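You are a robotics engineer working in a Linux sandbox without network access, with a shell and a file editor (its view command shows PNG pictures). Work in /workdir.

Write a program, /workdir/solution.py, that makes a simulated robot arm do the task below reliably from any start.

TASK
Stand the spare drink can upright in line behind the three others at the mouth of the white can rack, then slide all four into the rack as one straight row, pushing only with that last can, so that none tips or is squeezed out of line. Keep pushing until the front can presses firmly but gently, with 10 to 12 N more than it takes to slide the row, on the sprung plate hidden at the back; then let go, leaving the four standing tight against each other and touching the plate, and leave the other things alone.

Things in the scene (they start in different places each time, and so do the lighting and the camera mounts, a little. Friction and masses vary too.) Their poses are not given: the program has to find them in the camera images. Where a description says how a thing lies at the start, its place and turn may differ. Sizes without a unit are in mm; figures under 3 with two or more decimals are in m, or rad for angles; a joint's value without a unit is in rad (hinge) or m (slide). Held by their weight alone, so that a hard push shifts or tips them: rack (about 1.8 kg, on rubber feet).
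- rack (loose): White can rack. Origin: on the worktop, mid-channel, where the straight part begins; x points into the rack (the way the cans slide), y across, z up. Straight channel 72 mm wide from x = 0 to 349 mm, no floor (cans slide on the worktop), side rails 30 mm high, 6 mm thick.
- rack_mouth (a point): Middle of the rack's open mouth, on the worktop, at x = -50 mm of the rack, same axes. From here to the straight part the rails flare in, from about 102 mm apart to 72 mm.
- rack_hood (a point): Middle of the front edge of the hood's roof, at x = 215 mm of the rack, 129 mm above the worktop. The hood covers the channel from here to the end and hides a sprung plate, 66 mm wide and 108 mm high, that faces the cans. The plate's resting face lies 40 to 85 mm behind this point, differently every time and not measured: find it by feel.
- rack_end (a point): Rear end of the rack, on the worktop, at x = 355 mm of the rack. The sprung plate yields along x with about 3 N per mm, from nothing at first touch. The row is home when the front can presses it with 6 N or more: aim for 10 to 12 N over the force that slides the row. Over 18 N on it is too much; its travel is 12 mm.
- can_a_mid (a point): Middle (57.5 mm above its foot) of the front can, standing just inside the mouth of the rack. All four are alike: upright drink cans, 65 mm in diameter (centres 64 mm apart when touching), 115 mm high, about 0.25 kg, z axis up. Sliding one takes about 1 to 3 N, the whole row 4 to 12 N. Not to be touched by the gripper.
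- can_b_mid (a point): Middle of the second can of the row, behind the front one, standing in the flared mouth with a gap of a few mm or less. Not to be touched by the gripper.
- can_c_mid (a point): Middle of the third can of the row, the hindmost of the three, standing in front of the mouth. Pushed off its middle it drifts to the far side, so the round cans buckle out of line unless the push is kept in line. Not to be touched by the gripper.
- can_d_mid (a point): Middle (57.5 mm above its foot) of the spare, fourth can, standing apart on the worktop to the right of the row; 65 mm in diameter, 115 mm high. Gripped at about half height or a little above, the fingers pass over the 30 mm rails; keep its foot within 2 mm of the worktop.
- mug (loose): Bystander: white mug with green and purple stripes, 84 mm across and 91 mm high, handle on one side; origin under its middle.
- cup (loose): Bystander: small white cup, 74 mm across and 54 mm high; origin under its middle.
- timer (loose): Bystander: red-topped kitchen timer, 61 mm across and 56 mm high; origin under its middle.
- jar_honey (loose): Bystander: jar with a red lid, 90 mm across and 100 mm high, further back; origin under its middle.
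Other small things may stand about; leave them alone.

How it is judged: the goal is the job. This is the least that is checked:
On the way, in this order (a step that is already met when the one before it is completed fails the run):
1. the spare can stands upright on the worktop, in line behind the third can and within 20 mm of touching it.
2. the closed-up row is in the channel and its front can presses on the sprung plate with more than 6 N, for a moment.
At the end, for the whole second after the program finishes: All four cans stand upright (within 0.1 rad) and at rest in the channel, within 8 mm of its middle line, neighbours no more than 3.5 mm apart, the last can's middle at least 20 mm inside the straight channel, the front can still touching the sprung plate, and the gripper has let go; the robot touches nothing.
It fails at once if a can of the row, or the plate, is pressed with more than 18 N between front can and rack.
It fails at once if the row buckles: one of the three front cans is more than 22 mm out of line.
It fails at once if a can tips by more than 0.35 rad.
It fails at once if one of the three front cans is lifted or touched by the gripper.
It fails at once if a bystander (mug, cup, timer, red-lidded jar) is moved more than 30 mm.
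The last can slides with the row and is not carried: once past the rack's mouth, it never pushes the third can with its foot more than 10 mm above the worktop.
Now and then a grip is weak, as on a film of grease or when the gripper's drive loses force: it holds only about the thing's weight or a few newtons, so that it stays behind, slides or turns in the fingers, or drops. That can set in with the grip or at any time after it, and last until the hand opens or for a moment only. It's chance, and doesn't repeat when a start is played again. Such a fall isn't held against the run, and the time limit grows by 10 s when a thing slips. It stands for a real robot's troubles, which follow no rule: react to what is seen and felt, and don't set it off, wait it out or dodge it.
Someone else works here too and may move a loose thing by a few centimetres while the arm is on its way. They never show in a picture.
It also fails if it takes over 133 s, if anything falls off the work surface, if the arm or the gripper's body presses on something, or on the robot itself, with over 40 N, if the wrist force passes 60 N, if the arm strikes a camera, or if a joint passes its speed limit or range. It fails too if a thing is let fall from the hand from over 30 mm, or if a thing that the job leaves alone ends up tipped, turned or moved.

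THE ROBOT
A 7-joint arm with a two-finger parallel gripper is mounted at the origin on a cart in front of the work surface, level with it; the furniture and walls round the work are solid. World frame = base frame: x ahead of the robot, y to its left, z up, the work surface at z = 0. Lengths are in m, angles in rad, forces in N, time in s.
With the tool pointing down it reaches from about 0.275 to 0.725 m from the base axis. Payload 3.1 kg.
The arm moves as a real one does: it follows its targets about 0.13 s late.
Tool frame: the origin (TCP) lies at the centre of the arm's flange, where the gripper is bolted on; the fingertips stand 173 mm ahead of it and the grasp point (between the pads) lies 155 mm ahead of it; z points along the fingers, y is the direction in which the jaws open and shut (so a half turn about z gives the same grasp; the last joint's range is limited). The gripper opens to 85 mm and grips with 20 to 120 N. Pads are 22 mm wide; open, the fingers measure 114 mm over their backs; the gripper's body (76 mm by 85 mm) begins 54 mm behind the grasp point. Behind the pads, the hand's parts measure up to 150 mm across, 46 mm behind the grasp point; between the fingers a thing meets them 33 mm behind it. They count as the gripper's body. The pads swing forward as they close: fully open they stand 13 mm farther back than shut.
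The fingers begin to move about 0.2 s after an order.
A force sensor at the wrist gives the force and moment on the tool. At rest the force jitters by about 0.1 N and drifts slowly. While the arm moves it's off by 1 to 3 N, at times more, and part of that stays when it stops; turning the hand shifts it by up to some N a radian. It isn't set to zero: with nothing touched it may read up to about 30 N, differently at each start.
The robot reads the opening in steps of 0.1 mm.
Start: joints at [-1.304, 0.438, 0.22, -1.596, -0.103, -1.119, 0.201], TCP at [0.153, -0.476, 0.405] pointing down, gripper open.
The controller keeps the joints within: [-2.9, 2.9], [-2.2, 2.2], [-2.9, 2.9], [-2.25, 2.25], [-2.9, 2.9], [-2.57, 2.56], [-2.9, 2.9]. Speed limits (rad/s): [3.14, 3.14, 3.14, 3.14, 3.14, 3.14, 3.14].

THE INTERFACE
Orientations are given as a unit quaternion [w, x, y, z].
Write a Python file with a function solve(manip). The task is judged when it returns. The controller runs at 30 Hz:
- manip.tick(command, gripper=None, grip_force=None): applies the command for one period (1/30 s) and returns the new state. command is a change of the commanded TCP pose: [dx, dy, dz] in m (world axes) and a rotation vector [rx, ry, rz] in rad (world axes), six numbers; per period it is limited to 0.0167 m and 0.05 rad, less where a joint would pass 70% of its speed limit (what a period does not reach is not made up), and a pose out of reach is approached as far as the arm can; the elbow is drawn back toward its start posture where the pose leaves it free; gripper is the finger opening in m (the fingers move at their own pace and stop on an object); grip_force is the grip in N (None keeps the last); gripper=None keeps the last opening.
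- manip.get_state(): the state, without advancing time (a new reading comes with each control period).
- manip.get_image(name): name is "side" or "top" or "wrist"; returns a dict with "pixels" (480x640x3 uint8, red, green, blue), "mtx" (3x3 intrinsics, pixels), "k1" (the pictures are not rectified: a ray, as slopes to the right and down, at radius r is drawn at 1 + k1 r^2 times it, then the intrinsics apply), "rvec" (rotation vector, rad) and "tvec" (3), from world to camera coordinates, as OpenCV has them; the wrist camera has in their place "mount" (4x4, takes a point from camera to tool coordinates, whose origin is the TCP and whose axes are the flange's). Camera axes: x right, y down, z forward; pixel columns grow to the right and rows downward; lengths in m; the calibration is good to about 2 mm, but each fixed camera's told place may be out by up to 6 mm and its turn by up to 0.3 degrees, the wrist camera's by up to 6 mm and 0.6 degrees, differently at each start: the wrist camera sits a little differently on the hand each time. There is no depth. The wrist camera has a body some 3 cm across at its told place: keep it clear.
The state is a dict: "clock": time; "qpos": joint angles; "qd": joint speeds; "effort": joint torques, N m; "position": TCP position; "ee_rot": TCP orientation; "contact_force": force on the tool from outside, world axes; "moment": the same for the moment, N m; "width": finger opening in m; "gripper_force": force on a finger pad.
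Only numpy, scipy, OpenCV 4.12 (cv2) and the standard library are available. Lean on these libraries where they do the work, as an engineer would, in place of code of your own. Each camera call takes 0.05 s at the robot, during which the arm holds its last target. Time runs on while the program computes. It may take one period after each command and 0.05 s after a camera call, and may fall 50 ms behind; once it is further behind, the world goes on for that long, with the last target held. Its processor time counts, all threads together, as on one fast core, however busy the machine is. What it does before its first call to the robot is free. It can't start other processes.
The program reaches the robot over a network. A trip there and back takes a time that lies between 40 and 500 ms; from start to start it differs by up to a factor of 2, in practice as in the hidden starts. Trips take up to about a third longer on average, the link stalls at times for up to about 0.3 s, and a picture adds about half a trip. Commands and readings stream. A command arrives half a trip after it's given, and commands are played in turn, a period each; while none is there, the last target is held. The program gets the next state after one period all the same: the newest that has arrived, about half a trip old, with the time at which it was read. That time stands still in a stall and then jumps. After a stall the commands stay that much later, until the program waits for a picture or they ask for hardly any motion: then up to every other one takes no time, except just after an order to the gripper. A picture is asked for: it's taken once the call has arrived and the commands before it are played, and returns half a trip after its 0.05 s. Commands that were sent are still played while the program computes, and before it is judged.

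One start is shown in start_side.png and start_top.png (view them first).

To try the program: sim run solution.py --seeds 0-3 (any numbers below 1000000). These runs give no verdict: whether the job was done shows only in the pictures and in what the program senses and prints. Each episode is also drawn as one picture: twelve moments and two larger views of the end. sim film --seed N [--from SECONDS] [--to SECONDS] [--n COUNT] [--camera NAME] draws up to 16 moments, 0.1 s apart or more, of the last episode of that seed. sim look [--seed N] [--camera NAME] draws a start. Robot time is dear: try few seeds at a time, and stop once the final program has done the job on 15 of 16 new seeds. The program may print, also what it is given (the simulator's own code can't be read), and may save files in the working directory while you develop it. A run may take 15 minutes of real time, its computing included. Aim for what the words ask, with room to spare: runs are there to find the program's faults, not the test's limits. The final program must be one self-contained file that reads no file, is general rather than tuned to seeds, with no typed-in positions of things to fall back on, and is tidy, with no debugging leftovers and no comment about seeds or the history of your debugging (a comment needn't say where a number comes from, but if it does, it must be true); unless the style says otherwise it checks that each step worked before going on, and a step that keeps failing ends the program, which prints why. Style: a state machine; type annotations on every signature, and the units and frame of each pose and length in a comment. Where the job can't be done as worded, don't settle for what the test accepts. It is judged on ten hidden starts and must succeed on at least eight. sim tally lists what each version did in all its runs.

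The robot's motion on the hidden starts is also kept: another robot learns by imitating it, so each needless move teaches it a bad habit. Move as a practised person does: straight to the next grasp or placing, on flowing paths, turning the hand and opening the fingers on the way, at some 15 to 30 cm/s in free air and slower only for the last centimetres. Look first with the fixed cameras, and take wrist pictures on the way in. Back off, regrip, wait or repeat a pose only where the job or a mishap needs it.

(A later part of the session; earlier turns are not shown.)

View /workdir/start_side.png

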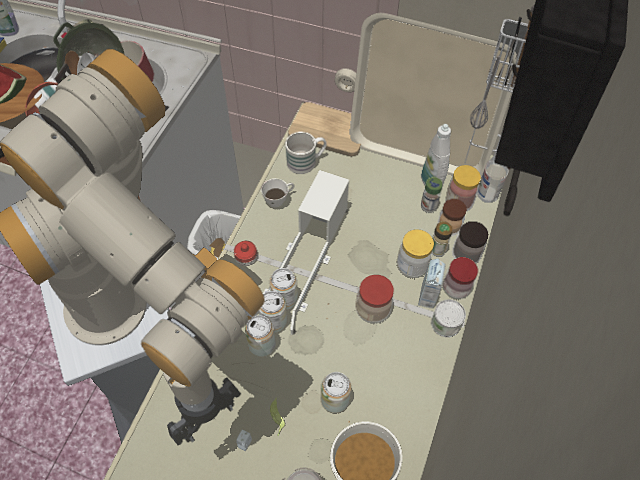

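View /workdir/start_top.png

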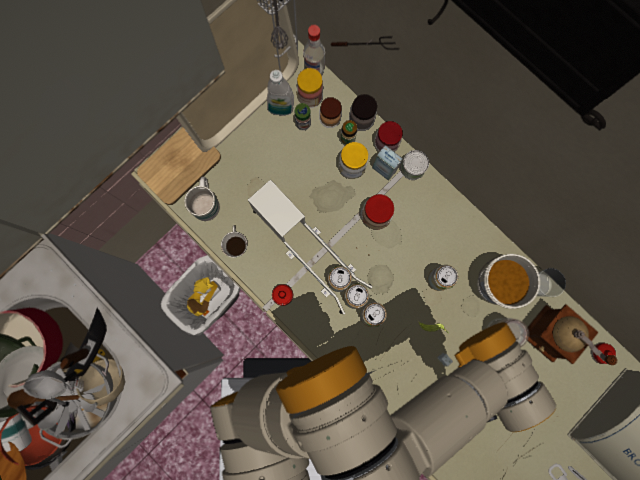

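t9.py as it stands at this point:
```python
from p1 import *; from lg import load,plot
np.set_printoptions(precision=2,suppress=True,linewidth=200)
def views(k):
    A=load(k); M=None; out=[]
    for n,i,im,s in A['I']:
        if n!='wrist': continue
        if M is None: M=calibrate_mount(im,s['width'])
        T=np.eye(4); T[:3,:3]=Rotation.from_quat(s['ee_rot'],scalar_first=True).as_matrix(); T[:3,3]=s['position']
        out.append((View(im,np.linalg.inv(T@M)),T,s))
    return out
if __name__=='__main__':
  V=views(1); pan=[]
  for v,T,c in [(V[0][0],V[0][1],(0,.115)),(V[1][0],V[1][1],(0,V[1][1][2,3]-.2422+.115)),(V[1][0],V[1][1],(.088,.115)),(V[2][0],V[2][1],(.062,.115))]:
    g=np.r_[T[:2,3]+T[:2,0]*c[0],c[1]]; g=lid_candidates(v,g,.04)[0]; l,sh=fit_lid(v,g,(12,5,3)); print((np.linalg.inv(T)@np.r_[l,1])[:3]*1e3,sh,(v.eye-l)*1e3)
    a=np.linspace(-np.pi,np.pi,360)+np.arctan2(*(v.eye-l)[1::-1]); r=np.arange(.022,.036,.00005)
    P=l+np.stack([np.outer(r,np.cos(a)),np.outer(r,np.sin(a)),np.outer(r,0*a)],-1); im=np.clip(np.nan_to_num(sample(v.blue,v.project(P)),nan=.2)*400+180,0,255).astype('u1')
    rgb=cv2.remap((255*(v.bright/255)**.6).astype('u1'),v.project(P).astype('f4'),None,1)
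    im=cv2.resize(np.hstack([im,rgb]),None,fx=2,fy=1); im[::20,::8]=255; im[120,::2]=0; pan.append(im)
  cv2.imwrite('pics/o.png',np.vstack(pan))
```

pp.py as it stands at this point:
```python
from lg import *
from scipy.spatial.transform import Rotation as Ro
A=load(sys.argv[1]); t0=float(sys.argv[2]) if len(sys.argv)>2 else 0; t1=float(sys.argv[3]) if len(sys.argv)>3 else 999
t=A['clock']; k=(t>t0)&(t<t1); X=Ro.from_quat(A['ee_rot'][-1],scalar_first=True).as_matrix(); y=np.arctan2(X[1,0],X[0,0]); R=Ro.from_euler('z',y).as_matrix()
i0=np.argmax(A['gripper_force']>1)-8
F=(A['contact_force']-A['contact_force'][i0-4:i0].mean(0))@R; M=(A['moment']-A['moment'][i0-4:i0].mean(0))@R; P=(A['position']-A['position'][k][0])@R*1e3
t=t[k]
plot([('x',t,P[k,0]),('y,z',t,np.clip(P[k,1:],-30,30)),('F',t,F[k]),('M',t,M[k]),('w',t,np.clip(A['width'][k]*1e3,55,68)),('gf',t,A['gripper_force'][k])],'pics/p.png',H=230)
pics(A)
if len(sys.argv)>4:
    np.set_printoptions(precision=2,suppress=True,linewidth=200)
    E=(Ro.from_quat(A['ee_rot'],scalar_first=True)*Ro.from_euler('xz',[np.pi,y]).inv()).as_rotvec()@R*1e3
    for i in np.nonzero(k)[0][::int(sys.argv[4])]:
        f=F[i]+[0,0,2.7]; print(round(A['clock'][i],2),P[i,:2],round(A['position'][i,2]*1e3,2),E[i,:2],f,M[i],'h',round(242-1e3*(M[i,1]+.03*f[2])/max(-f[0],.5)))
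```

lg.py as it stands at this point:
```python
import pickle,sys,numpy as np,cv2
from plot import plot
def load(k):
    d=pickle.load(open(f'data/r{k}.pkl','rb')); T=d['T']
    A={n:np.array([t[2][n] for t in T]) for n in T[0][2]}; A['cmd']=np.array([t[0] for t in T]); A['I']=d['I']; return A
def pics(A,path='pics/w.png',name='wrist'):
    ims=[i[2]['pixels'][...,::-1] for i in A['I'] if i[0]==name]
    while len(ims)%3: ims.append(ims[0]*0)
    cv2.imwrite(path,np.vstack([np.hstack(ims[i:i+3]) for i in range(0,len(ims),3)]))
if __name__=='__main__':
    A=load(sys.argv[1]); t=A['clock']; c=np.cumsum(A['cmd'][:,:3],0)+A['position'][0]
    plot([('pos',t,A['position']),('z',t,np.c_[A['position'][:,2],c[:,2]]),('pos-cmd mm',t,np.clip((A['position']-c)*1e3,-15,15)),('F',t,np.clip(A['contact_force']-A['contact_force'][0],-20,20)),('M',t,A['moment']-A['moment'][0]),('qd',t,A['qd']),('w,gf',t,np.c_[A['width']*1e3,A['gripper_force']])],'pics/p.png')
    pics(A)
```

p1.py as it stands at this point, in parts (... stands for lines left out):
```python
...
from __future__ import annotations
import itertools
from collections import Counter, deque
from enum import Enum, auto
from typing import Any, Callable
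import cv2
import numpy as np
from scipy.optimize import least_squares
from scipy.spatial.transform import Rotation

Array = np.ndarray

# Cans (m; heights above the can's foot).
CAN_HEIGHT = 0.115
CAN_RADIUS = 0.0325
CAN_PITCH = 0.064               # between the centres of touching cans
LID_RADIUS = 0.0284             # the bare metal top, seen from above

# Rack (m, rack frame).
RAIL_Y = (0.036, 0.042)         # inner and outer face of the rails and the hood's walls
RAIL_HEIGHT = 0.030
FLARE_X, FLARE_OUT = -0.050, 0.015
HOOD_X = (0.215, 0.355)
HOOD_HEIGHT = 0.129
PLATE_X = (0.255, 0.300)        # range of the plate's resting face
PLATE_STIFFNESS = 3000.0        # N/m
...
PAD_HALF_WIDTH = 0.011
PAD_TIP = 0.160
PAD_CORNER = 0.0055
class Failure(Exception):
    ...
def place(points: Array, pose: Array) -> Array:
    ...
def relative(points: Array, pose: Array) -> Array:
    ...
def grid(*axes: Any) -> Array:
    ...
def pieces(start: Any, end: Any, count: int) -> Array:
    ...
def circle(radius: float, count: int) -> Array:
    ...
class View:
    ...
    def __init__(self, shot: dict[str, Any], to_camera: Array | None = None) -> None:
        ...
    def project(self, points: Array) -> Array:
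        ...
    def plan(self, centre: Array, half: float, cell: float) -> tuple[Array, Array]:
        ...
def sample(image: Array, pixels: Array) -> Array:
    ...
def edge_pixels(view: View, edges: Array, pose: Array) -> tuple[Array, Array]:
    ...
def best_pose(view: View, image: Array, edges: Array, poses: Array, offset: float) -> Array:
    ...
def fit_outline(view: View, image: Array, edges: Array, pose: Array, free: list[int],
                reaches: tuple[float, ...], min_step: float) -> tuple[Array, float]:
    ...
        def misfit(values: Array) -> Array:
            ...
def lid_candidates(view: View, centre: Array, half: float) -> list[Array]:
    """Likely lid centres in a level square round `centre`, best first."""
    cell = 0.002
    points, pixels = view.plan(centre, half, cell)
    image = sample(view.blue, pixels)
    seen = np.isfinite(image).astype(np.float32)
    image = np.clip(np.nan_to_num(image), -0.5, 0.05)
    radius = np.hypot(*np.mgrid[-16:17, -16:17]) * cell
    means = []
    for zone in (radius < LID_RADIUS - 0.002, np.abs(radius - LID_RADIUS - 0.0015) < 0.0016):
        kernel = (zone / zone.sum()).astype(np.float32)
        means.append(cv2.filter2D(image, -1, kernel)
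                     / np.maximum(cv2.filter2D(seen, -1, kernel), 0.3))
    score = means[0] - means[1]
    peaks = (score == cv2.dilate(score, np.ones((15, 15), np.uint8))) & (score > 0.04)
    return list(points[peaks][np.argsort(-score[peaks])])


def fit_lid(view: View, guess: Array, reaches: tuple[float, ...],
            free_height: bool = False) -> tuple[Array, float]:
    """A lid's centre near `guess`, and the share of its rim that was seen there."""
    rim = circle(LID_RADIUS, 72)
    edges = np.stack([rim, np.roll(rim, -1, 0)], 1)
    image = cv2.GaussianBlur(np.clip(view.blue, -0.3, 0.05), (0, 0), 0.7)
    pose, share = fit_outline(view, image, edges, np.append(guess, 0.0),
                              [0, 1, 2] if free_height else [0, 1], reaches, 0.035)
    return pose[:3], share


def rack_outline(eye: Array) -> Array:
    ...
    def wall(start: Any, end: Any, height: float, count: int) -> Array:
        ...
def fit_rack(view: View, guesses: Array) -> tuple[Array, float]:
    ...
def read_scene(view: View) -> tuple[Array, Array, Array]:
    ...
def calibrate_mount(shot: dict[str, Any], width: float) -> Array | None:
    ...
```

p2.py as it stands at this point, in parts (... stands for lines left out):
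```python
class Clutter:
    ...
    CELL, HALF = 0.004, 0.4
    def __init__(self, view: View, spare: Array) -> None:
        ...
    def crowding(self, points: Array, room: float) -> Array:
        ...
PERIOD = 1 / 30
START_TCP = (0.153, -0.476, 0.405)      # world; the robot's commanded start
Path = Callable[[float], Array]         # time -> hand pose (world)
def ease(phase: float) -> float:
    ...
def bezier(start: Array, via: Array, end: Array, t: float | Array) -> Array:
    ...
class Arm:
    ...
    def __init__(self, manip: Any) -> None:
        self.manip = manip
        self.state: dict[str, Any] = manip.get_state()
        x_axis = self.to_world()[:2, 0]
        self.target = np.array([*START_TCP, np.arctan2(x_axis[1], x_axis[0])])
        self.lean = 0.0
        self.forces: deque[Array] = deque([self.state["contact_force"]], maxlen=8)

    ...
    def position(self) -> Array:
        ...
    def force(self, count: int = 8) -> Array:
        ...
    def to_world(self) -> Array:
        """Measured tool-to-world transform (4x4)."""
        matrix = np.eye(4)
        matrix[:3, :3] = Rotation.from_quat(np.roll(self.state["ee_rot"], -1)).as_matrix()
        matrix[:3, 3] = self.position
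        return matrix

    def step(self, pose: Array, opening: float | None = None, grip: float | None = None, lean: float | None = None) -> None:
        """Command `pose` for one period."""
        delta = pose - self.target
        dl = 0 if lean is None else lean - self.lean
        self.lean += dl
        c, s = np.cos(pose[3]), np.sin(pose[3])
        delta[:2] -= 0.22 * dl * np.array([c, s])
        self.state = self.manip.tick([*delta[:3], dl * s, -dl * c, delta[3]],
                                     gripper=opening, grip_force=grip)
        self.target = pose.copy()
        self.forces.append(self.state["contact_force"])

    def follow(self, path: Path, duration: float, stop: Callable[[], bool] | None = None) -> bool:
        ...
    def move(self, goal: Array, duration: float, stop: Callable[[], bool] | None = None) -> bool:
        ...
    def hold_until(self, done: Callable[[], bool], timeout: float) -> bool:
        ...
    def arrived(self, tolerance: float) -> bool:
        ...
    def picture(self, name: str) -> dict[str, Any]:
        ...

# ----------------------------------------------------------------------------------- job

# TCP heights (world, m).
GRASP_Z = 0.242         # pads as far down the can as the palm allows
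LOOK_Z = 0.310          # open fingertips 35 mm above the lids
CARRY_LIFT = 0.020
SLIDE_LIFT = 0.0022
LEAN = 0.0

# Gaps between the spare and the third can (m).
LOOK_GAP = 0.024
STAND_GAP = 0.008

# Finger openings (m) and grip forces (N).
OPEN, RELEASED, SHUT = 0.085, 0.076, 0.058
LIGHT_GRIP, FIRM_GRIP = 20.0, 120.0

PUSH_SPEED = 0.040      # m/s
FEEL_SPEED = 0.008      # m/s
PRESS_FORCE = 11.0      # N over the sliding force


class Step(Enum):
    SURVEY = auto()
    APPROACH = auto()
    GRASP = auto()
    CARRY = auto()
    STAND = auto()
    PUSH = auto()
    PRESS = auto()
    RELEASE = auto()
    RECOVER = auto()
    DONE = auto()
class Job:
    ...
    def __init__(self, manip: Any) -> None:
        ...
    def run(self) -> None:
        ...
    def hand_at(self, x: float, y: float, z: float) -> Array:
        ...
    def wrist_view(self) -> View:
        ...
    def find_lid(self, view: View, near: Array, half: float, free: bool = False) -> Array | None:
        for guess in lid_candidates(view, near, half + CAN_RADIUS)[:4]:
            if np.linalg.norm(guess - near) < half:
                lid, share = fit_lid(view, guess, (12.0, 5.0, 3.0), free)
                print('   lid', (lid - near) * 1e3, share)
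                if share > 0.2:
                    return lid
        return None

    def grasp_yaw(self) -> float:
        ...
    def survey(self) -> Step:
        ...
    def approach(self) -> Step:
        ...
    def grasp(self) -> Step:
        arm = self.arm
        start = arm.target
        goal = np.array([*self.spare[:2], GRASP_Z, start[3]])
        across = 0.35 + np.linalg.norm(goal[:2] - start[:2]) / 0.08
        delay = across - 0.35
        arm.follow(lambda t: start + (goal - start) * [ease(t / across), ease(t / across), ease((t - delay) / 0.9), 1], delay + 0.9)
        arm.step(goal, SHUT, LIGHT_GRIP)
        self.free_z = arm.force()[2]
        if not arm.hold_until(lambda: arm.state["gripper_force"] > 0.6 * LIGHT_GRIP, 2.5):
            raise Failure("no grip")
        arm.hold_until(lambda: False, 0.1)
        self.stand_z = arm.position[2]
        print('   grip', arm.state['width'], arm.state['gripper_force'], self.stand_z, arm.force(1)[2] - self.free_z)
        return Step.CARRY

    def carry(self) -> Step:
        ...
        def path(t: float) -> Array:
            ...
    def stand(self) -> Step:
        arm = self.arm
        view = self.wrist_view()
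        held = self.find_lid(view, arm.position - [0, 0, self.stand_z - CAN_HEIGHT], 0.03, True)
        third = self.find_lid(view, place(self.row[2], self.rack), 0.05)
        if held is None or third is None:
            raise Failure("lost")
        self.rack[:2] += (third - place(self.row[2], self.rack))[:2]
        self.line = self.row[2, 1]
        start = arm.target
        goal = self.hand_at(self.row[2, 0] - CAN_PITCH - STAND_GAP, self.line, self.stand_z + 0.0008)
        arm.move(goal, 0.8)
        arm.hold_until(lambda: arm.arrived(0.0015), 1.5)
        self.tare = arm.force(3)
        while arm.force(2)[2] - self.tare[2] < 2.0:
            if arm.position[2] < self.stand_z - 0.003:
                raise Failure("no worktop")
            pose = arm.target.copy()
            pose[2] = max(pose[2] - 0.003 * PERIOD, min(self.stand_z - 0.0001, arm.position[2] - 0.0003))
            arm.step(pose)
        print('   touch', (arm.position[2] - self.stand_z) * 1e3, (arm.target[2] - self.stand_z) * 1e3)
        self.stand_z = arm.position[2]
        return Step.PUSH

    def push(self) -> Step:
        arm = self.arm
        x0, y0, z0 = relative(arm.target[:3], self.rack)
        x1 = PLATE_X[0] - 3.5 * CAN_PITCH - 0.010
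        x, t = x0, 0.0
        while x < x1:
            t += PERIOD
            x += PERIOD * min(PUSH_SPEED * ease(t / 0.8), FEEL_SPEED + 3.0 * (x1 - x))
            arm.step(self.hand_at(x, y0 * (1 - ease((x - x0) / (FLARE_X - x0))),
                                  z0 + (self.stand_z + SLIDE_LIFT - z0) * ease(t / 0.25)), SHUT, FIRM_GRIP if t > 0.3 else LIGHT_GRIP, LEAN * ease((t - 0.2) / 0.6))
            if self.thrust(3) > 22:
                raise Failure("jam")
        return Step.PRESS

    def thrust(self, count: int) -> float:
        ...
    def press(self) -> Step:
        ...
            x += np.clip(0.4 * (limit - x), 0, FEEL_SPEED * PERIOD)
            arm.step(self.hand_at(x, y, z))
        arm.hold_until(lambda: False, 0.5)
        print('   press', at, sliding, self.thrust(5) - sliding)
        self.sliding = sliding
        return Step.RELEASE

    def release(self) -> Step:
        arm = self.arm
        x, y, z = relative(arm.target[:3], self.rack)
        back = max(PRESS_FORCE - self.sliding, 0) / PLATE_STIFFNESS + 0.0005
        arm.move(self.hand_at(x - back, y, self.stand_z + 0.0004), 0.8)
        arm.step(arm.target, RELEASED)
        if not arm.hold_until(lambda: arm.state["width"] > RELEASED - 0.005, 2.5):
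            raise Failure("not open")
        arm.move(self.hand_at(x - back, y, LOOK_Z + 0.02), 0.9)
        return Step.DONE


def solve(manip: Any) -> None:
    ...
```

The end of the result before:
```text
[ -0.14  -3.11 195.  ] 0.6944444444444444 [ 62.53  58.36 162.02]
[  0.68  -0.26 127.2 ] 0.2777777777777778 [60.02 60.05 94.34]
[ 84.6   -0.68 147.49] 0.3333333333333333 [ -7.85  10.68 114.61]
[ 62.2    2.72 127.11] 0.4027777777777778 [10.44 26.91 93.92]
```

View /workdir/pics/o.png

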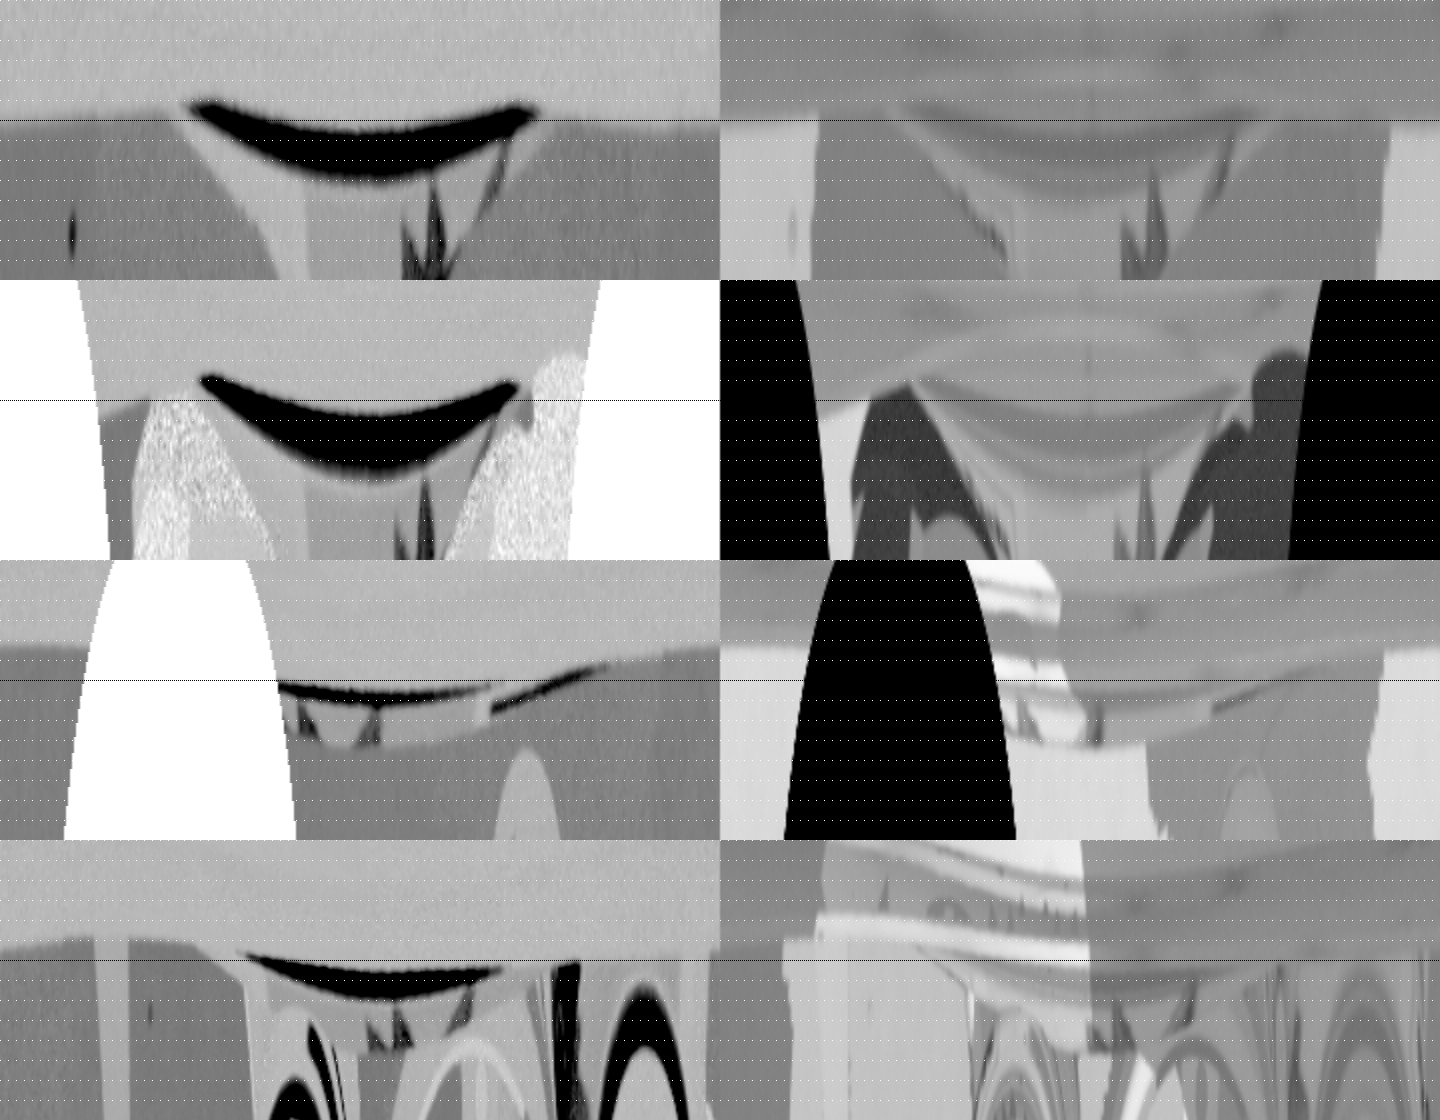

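```bash
cd /workdir; python3 - <<'E'
s=open('p1.py').read()
s=s.replace('''    rim = circle(LID_RADIUS, 72)
    edges = np.stack([rim, np.roll(rim, -1, 0)], 1)
''','''    # The bare metal ends at the rim or, where that shows beyond it, at the orange band.
    rim, band = circle(LID_RADIUS, 72), circle(BAND_RADIUS, 72) - [0.0, 0.0, BAND_DROP]
    centre = view.project(guess)
    rim_out, band_out = (np.linalg.norm(view.project(guess + ring) - centre, axis=1)
                         for ring in (rim, band))
    rim, band = (np.stack([ring, np.roll(ring, -1, 0)], 1) for ring in (rim, band))
    edges = np.where((rim_out > band_out)[:, None, None], rim, band)
''').replace("LID_RADIUS = 0.0284             # the bare metal top, seen from above","LID_RADIUS = 0.0274\nBAND_RADIUS, BAND_DROP = 0.029, 0.005   # upper edge of the orange band below the rim")
open('p1.py','w').write(s)
E
cat > t10.py <<'E'
import p1; from t9 import *
V=views(1); W=views(0); S=[]
for v,T,c in [(V[0][0],V[0][1],(0,.115)),(V[1][0],V[1][1],(0,V[1][1][2,3]-.2422+.115)),(V[1][0],V[1][1],(.088,.115)),(W[1][0],W[1][1],(0,.115)),(W[2][0],W[2][1],(.076,.115))]:
    g=np.r_[T[:2,3]+T[:2,0]*c[0],c[1]]; g=lid_candidates(v,g,.04)[0]; l,sh=fit_lid(v,g,(12,5,3)); S.append((v,l))
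# collect edge pixels once
D=[]
for v,l in S:
    a=np.linspace(-np.pi,np.pi,180); r=np.arange(.024,.032,.00005)
    P=l+np.stack([np.outer(np.cos(a),r),np.outer(np.sin(a),r),np.outer(0*a,r)],-1); im=sample(cv2.GaussianBlur(np.clip(v.blue,-.3,.05),(0,0),1),v.project(P))
    f=np.nan_to_num(im[:,:-16]-im[:,16:]); ok=(f.max(1)>.07)&(sample(v.bright,v.project(P))[np.arange(180),f.argmax(1)]>45); D.append(P[np.arange(180),f.argmax(1)+8][ok]); print(ok.sum())
def res(q):
    r1,r2,dz,z=q[:4]; out=[]
    for (v,l),P,d in zip(S,D,q[4:].reshape(-1,2)):
        def rad(zz):
            Q=v.eye+(P-v.eye)*(zz-v.eye[2])/(P[:,2:]-v.eye[2]); return np.linalg.norm(Q[:,:2]-l[:2]-d,axis=1)
        out.append(np.minimum(rad(l[2]+z)-r1,rad(l[2]+z-dz)-r2))
    return np.concatenate(out)*1e3
r=least_squares(res,np.r_[.0274,.029,.005,0,np.zeros(10)],loss='cauchy',f_scale=.1,x_scale=1e-3); print(r.x*1e3,np.median(abs(r.fun)))
p1.LID_RADIUS,p1.BAND_RADIUS,p1.BAND_DROP=r.x[:3]
for v,l in S:
    l2,sh=fit_lid(v,l,(12,5,3),True);l2,sh=fit_lid(v,l2,(3,),True); print((l2-l)*1e3,sh)
E
python3 t10.py
```

```text
155
90
133
110
143
[27.07 27.27  5.11  1.29  1.33  1.54  1.98  1.52 -0.76  0.4   1.79  1.61 -0.45  0.55] 0.07525868422201057
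[1.47 1.74 1.8 ] 0.9861111111111112
[2.19 1.78 1.64] 0.5277777777777778
[-0.83  0.38  1.42] 0.6944444444444444
[1.85 1.65 1.28] 0.6666666666666666
[-0.44  0.6   1.59] 0.75
```

```bash
cd /workdir; python3 - <<'E'
s=open('p1.py').read()
s=s.replace("LID_RADIUS = 0.0274","LID_RADIUS = 0.0271").replace("0.029, 0.005 ","0.0273, 0.0051")
s=s.replace("radius < LID_RADIUS - 0.002, np.abs(radius - LID_RADIUS - 0.0015)","radius < LID_RADIUS - 0.001, np.abs(radius - LID_RADIUS - 0.0028)")
open('p1.py','w').write(s)
s=open('p2.py').read()
s=s.replace('''        self.lean = 0.0
''','').replace(", lean: float | None = None","").replace('''        dl = 0 if lean is None else lean - self.lean
        self.lean += dl
        c, s = np.cos(pose[3]), np.sin(pose[3])
        delta[:2] -= 0.22 * dl * np.array([c, s])
''','').replace("dl * s, -dl * c","0.0, 0.0")
s=s.replace("LIGHT_GRIP, FIRM_GRIP = 20.0, 120.0","GRIP = 100.0").replace("LIGHT_GRIP","GRIP").replace("SLIDE_LIFT = 0.0022\nLEAN = 0.0","SLIDE_LIFT = 0.0008\nPICS = []")
s=s.replace("FEEL_SPEED = 0.008","FEEL_SPEED = 0.010")
s=s.replace("        self.tare = arm.force(3)\n","        self.tare = arm.force(3)\n        self.weight = self.free_z - self.tare[2]\n")
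a=s.index("    def push(self)"); b=s.index("    def release(self)")
s=s[:a]+'''    def load(self, count: int) -> Array:
        return place(self.arm.force(count) - self.tare, self.rack * [0, 0, 0, -1])

    def slide(self, x: float, y: float) -> None:
        arm = self.arm
        lift = arm.target[2] - self.stand_z
        if lift < SLIDE_LIFT - 1e-6:
            lift = min(lift + 0.006 * PERIOD, SLIDE_LIFT)
        elif self.load(3)[0] < -1.5:
            support = self.load(3)[2]
            rate = 0.00012 * np.clip(support, -2.0, 6.0)
            if arm.position[2] > self.stand_z + 0.0018:
                rate = min(rate, 0.0)
            lift = np.clip(lift + rate * PERIOD, SLIDE_LIFT, 0.003)
        arm.step(self.hand_at(x, y, self.stand_z + lift))

    def push(self) -> Step:
        arm = self.arm
        x0, y0, z0 = relative(arm.target[:3], self.rack)
        x1 = PLATE_X[0] - 3.5 * CAN_PITCH - 0.010
        x, t = x0, 0.0
        pics = list(PICS)
        while x < x1:
            t += PERIOD
            x += PERIOD * min(PUSH_SPEED * ease(t / 0.8), FEEL_SPEED + 3.0 * (x1 - x))
            self.slide(x, y0 * (1 - ease((x - x0) / (FLARE_X - x0))))
            if -self.load(3)[0] > 28:
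                raise Failure("jam")
            if pics and x - x0 > pics[0]:
                pics.pop(0)
                v = self.wrist_view()
                c = self.find_lid(v, place(np.array([x + 0.063, 0, CAN_HEIGHT]), self.rack), 0.025)
                print('   pic', relative(arm.position, self.rack)[:2] * 1e3, None if c is None else relative(c, self.rack)[:2] * 1e3)
                arm.picture('top')
        return Step.PRESS

    def press(self) -> Step:
        arm = self.arm
        x, y, z = relative(arm.target[:3], self.rack)
        trace: list[tuple[float, ...]] = []
        row_weight = 3 * 2.5
        for _ in range(round(30 / PERIOD)):
            at = relative(arm.position, self.rack)[0]
            load = self.load(1)
            trace.append((arm.state["clock"], x, at, -load[0], load[2]))
            clocks, sent, places, thrusts, supports = np.array(trace).T
            clear = (places < at - 0.006) & (places > at - 0.018)
            if clear.sum() < 5:
                clear[:] = True
            sliding, support = np.median(thrusts[clear]), np.median(supports[clear])
            friction = np.clip(sliding / max(row_weight + support, 2.0), 0.3, 1.2)
            excess = np.mean(thrusts[-3:] - sliding - friction * (supports[-3:] - support))
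            if excess > PRESS_FORCE - 0.4:
                break
            if at > PLATE_X[1] - 3.5 * CAN_PITCH + 0.02:
                raise Failure("no plate")
            done = max(places[-3:].mean(), np.interp(clocks[-1] - 1.0, clocks, sent, left=-1))
            limit = done + (PRESS_FORCE + 0.4 - excess) / 2500
            x += np.clip(0.3 * (limit - x), 0, FEEL_SPEED * PERIOD)
            self.slide(x, y)
        else:
            raise Failure("press")
        arm.hold_until(lambda: False, 0.5)
        print('   press', at, sliding, support, friction, self.load(5), self.weight)
        self.sliding = friction * row_weight
        return Step.RELEASE

'''+s[b:]
s=s.replace("print('   lid', (lid - near) * 1e3, share)","if not PICS: print('   lid', (lid - near) * 1e3, share)")
open('p2.py','w').write(s)
E
cat p1.py p2.py logwrap.py > dev.py; sed -i 's/^PICS = \[\]/PICS = [.025,.045,.065,.09]/' dev.py; sim run dev.py --seeds 0-2
```

```text
seed 0: ran (42.0 s, 0.62 s of it while the program computed)
  peaks (forces smoothed over 0.04 s; joint_speed as a share of its limit): {'wrist_N': 22.02, 'joint_speed': 0.26}
  printed:
      0.00 s  SURVEY
    [ 0.473 -0.11   0.     0.626] [[  30.211    2.434]
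     [ -37.987    2.648]
     [-104.458   -2.281]] [ 0.493 -0.421  0.115] 0.6255462494319268
      0.44 s  APPROACH
       off [-0.19  -0.006 -0.001]
      4.28 s  GRASP
       grip 0.06188 110.27027017436922 0.24272765414115002 9.556012292255806
      6.27 s  CARRY
       carry 0.0 0.25899990585537336 2.158332548794778
      8.63 s  STAND
       touch 0.08448566361535237 -0.18366212910683744
     11.28 s  PUSH
       pic [-151.637   -1.63 ] [-88.218  -3.099]
       pic [-134.601   -0.163] [-72.693  -3.371]
       pic [-112.021   -0.698] [-49.047  -3.433]
       pic [-84.944  -0.226] [-21.134  -3.648]
     22.47 s  PRESS
       press 0.07097281454028195 5.889237255192262 0.27726688856211545 0.7572373868065986 [-17.703   1.18    1.085] 3.2160220654439318
     36.12 s  RELEASE
    log 6
seed 1: ran (10.92 s, 0.68 s of it while the program computed)
  peaks (forces smoothed over 0.04 s; joint_speed as a share of its limit): {'wrist_N': 10.19, 'joint_speed': 0.26}
  printed:
      0.00 s  SURVEY
    [ 0.476 -0.213  0.     0.928] [[  29.504    0.221]
     [ -36.767   -2.317]
     [-104.147    1.357]] [ 0.536 -0.373  0.115] 0.9284167888701907
      0.28 s  APPROACH
       off [-0.243 -0.124  0.13 ]
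      4.30 s  GRASP
       grip 0.06188 109.17654815129936 0.24262009716277336 3.433358463436067
      6.14 s  CARRY
       carry 0.00025057048 0.18897541644133165 1.574795137011097
      7.94 s  STAND
    Stopped: lost
    log 4
seed 2: ran (12.97 s, 0.61 s of it while the program computed)
  peaks (forces smoothed over 0.04 s; joint_speed as a share of its limit): {'wrist_N': 12.53, 'joint_speed': 0.22}; upsets: ['can_d was moved 19 mm at 3.0 s']
  printed:
      0.00 s  SURVEY
    [ 0.412 -0.297  0.     0.655] [[  28.072    2.334]
     [ -39.508    1.787]
     [-105.551    1.257]] [ 0.571 -0.357  0.115] 0.6549370716210742
      0.35 s  APPROACH
       off [-0.113 -0.086  0.133]
      4.08 s  GRASP
       grip 0.062424 109.18178513646126 0.24298280647536974 4.159449449758499
      6.05 s  CARRY
       carry 0.0025385655 0.3720845921814968 3.100704934845807
      9.40 s  STAND
    Stopped: lost
    log 5
seed 0 drawn, picture: /workdir/pics/film_15_0.png
seed 1 drawn, picture: /workdir/pics/film_15_1.png
seed 2 drawn, picture: /workdir/pics/film_15_2.png
3 run
```

```bash
cd /workdir; python3 pp.py 6 9; python3 - <<'E'
from lg import *
ims=[[i[2]['pixels'][...,::-1] for i in load(k)['I'] if i[0]=='wrist'][:2] for k in (4,5)]
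A=[i[2]['pixels'][...,::-1] for i in load(6)['I']]
cv2.imwrite('pics/w.png',np.vstack([np.hstack(ims[0]+[A[-3]]),np.hstack(ims[1]+[A[-1]])]))
E
```

View /workdir/pics/w.png

View /workdir/pics/p.png

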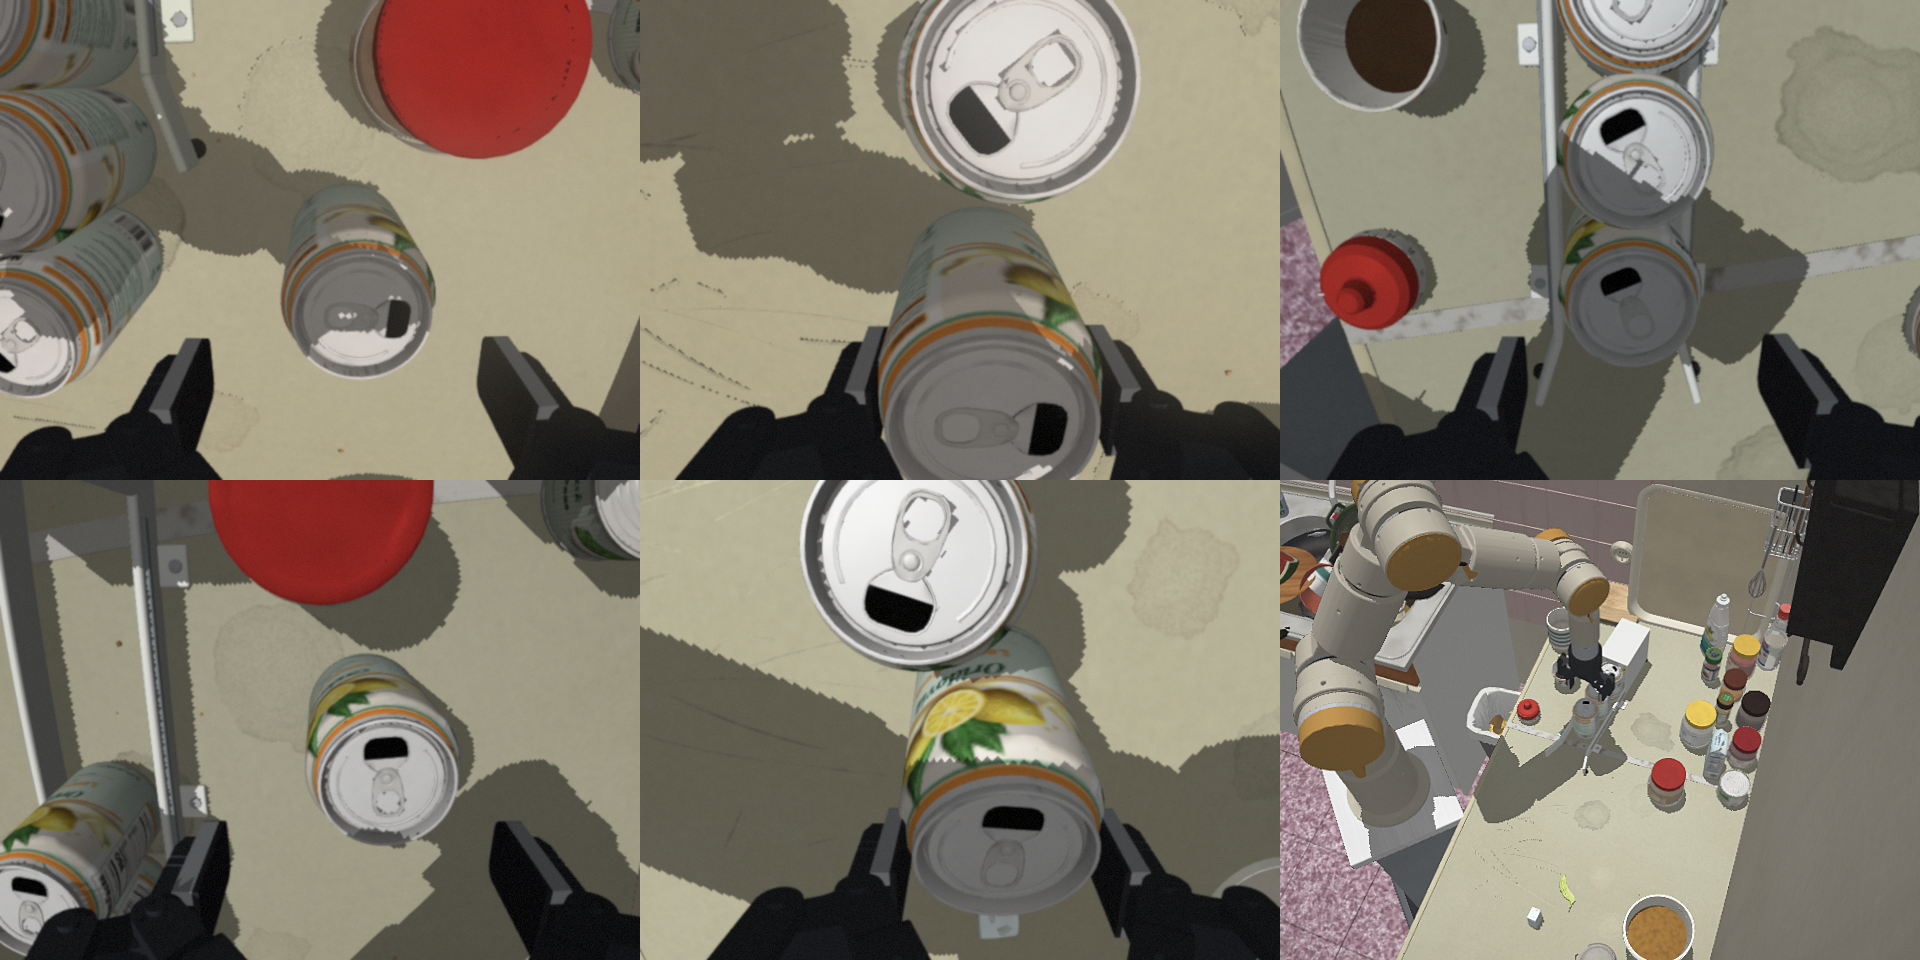

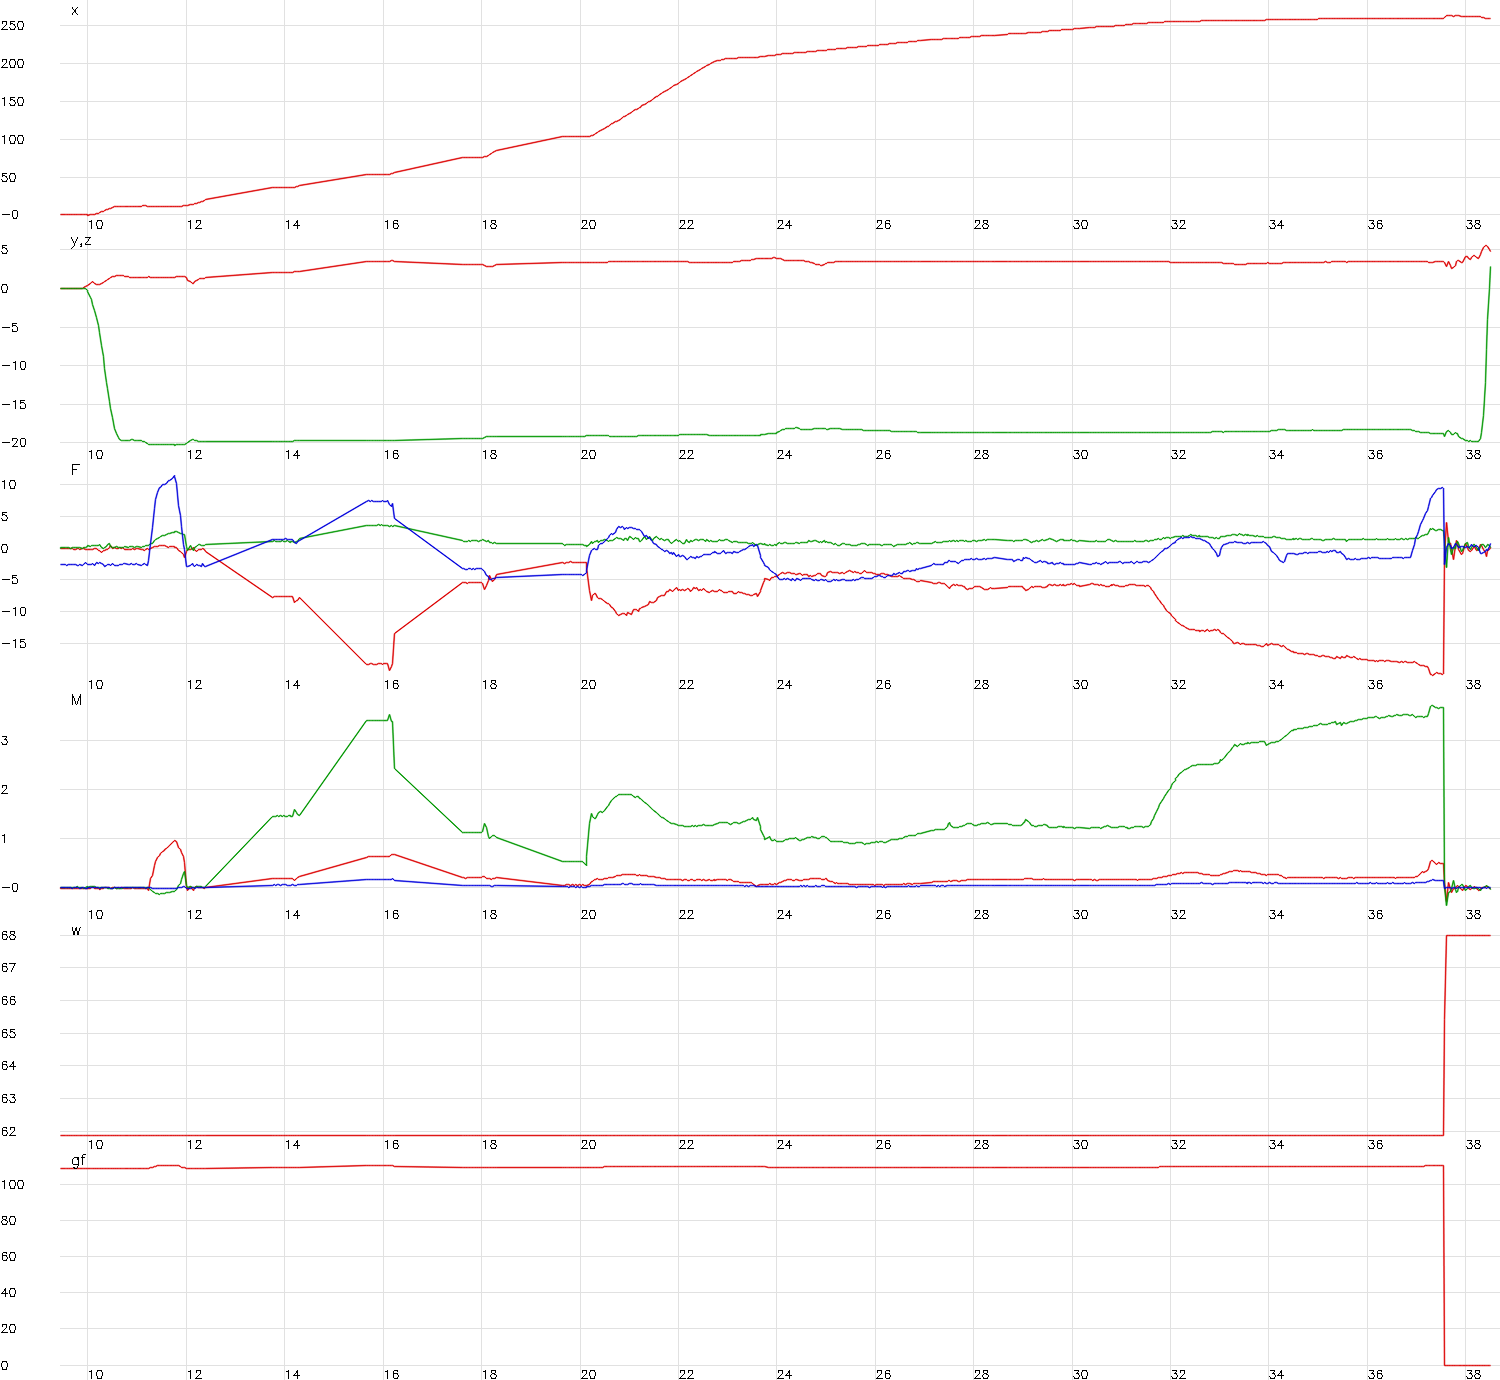

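```bash
cd /workdir; python3 pp.py 5 4; sim film --seed 2 --from 5.5 --to 10 --n 12 --camera wrist; cat > t11.py <<'E'
from t9 import *
for k in (4,5):
    V=views(k)
    for v,T,s in V[:2]:
        for z in (.115,T[2,3]-.2427+.115):
          for g in lid_candidates(v,np.r_[T[:2,3],z],.12)[:4]:
            l,sh=fit_lid(v,g,(12,5,3),True); print(k,round(z,3),(np.linalg.inv(T)@np.r_[g,1])[:3]*1e3,(np.linalg.inv(T)@np.r_[l,1])[:3]*1e3,round(l[2]*1e3,1),round(sh,2))
        print()
E
python3 t11.py
```

View /workdir/pics/p.png

```text
picture: /workdir/pics/part_0_2.png
4 0.115 [136.33  48.09 194.88] [136.33  48.09 194.88] 115.0 0.0
4 0.115 [  53.24 -129.56  195.03] [  51.86 -131.44  193.74] 116.3 0.4
4 0.115 [ -3.65   8.   195.14] [ -2.89   7.69 193.55] 116.6 0.99
4 0.115 [ -13.16 -134.8   195.16] [ -13.63 -134.36  191.97] 118.2 0.58
4 0.182 [122.62  23.28 127.47] [122.62  23.28 127.47] 182.4 0.0
4 0.182 [104.19  72.07 127.51] [106.22  67.6  117.91] 192.0 0.08
4 0.182 [ 69.09 -91.56 127.57] [  63.7  -107.8   155.88] 154.1 0.17
4 0.182 [ 29.49 -94.38 127.65] [  22.91 -100.74  137.79] 172.3 0.14

4 0.115 [  61.25 -118.46  147.61] [  61.25 -118.46  147.61] 115.0 0.0
4 0.115 [ -15.95 -138.07  147.62] [ -15.95 -138.07  147.62] 115.0 0.0
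4 0.115 [ 65.62 100.74 147.71] [ 65.62 100.74 147.71] 115.0 0.0
4 0.115 [129.63  52.75 147.67] [129.63  52.75 147.67] 115.0 0.0
4 0.135 [  73.24 -102.45  127.64] [  73.24 -102.45  127.64] 135.0 0.0
4 0.135 [ 89.62  82.75 127.72] [ 89.62  82.75 127.72] 135.0 0.0
4 0.135 [126.03 -32.04 127.66] [126.03 -32.04 127.66] 135.0 0.0
4 0.135 [  2.83   0.35 127.7 ] [  0.91  -0.13 127.  ] 135.7 0.6

5 0.115 [138.36 -45.45 194.91] [138.36 -45.45 194.91] 115.0 0.0
5 0.115 [139.28  15.77 194.97] [139.28  15.77 194.97] 115.0 0.0
5 0.115 [  4.9   13.47 195.14] [  4.87  12.8  192.68] 117.5 0.99
5 0.115 [ 49.16 133.17 195.2 ] [ 49.16 133.17 195.2 ] 115.0 0.0
5 0.182 [122.33 -14.76 127.53] [122.33 -14.76 127.53] 182.4 0.0
5 0.182 [-11.52 -99.86 127.62] [ -70.75 -150.95  201.53] 108.5 0.33
5 0.182 [  47.85 -114.8   127.53] [  47.85 -114.8   127.53] 182.4 0.0
5 0.182 [ -2.6  -75.36 127.63] [ -3.04 -74.85 124.77] 185.3 0.12

5 0.115 [  1.64   0.35 148.92] [  4.     0.1  142.23] 121.7 0.25
5 0.115 [ 75.89  97.49 149.46] [ 75.89  97.49 149.46] 115.0 0.0
5 0.115 [  22.18 -135.05  148.13] [  22.18 -135.05  148.13] 115.0 0.0
5 0.115 [131.81  24.43 149.02] [131.81  24.43 149.02] 115.0 0.0
5 0.136 [ 83.04 -20.32 127.55] [ 87.22 -16.8  121.14] 142.7 0.15
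5 0.136 [ 90.47  78.55 128.13] [ 90.47  78.55 128.13] 136.2 0.0
5 0.136 [  49.17 -114.26  127.02] [  49.17 -114.26  127.02] 136.2 0.0
5 0.136 [129.37  27.73 127.82] [129.37  27.73 127.82] 136.2 0.0
```

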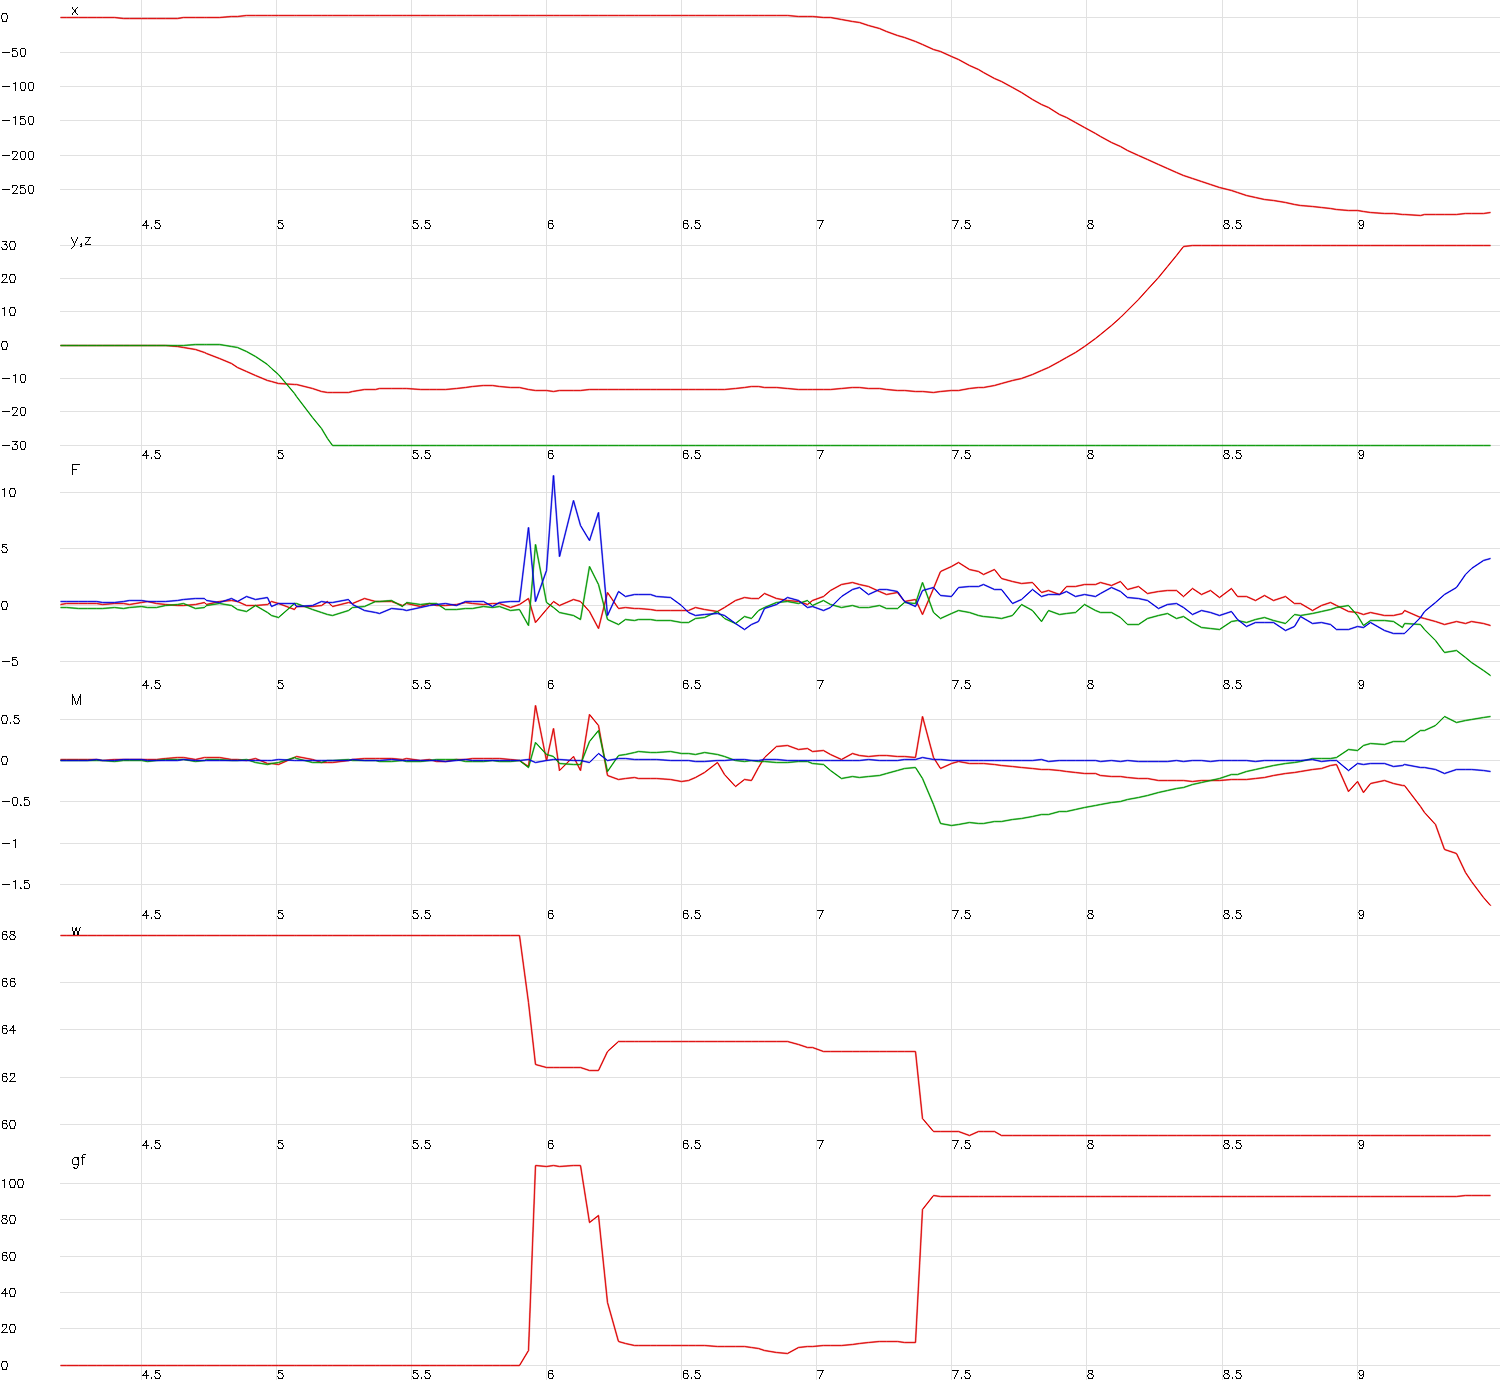

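View /workdir/pics/part_0_2.png

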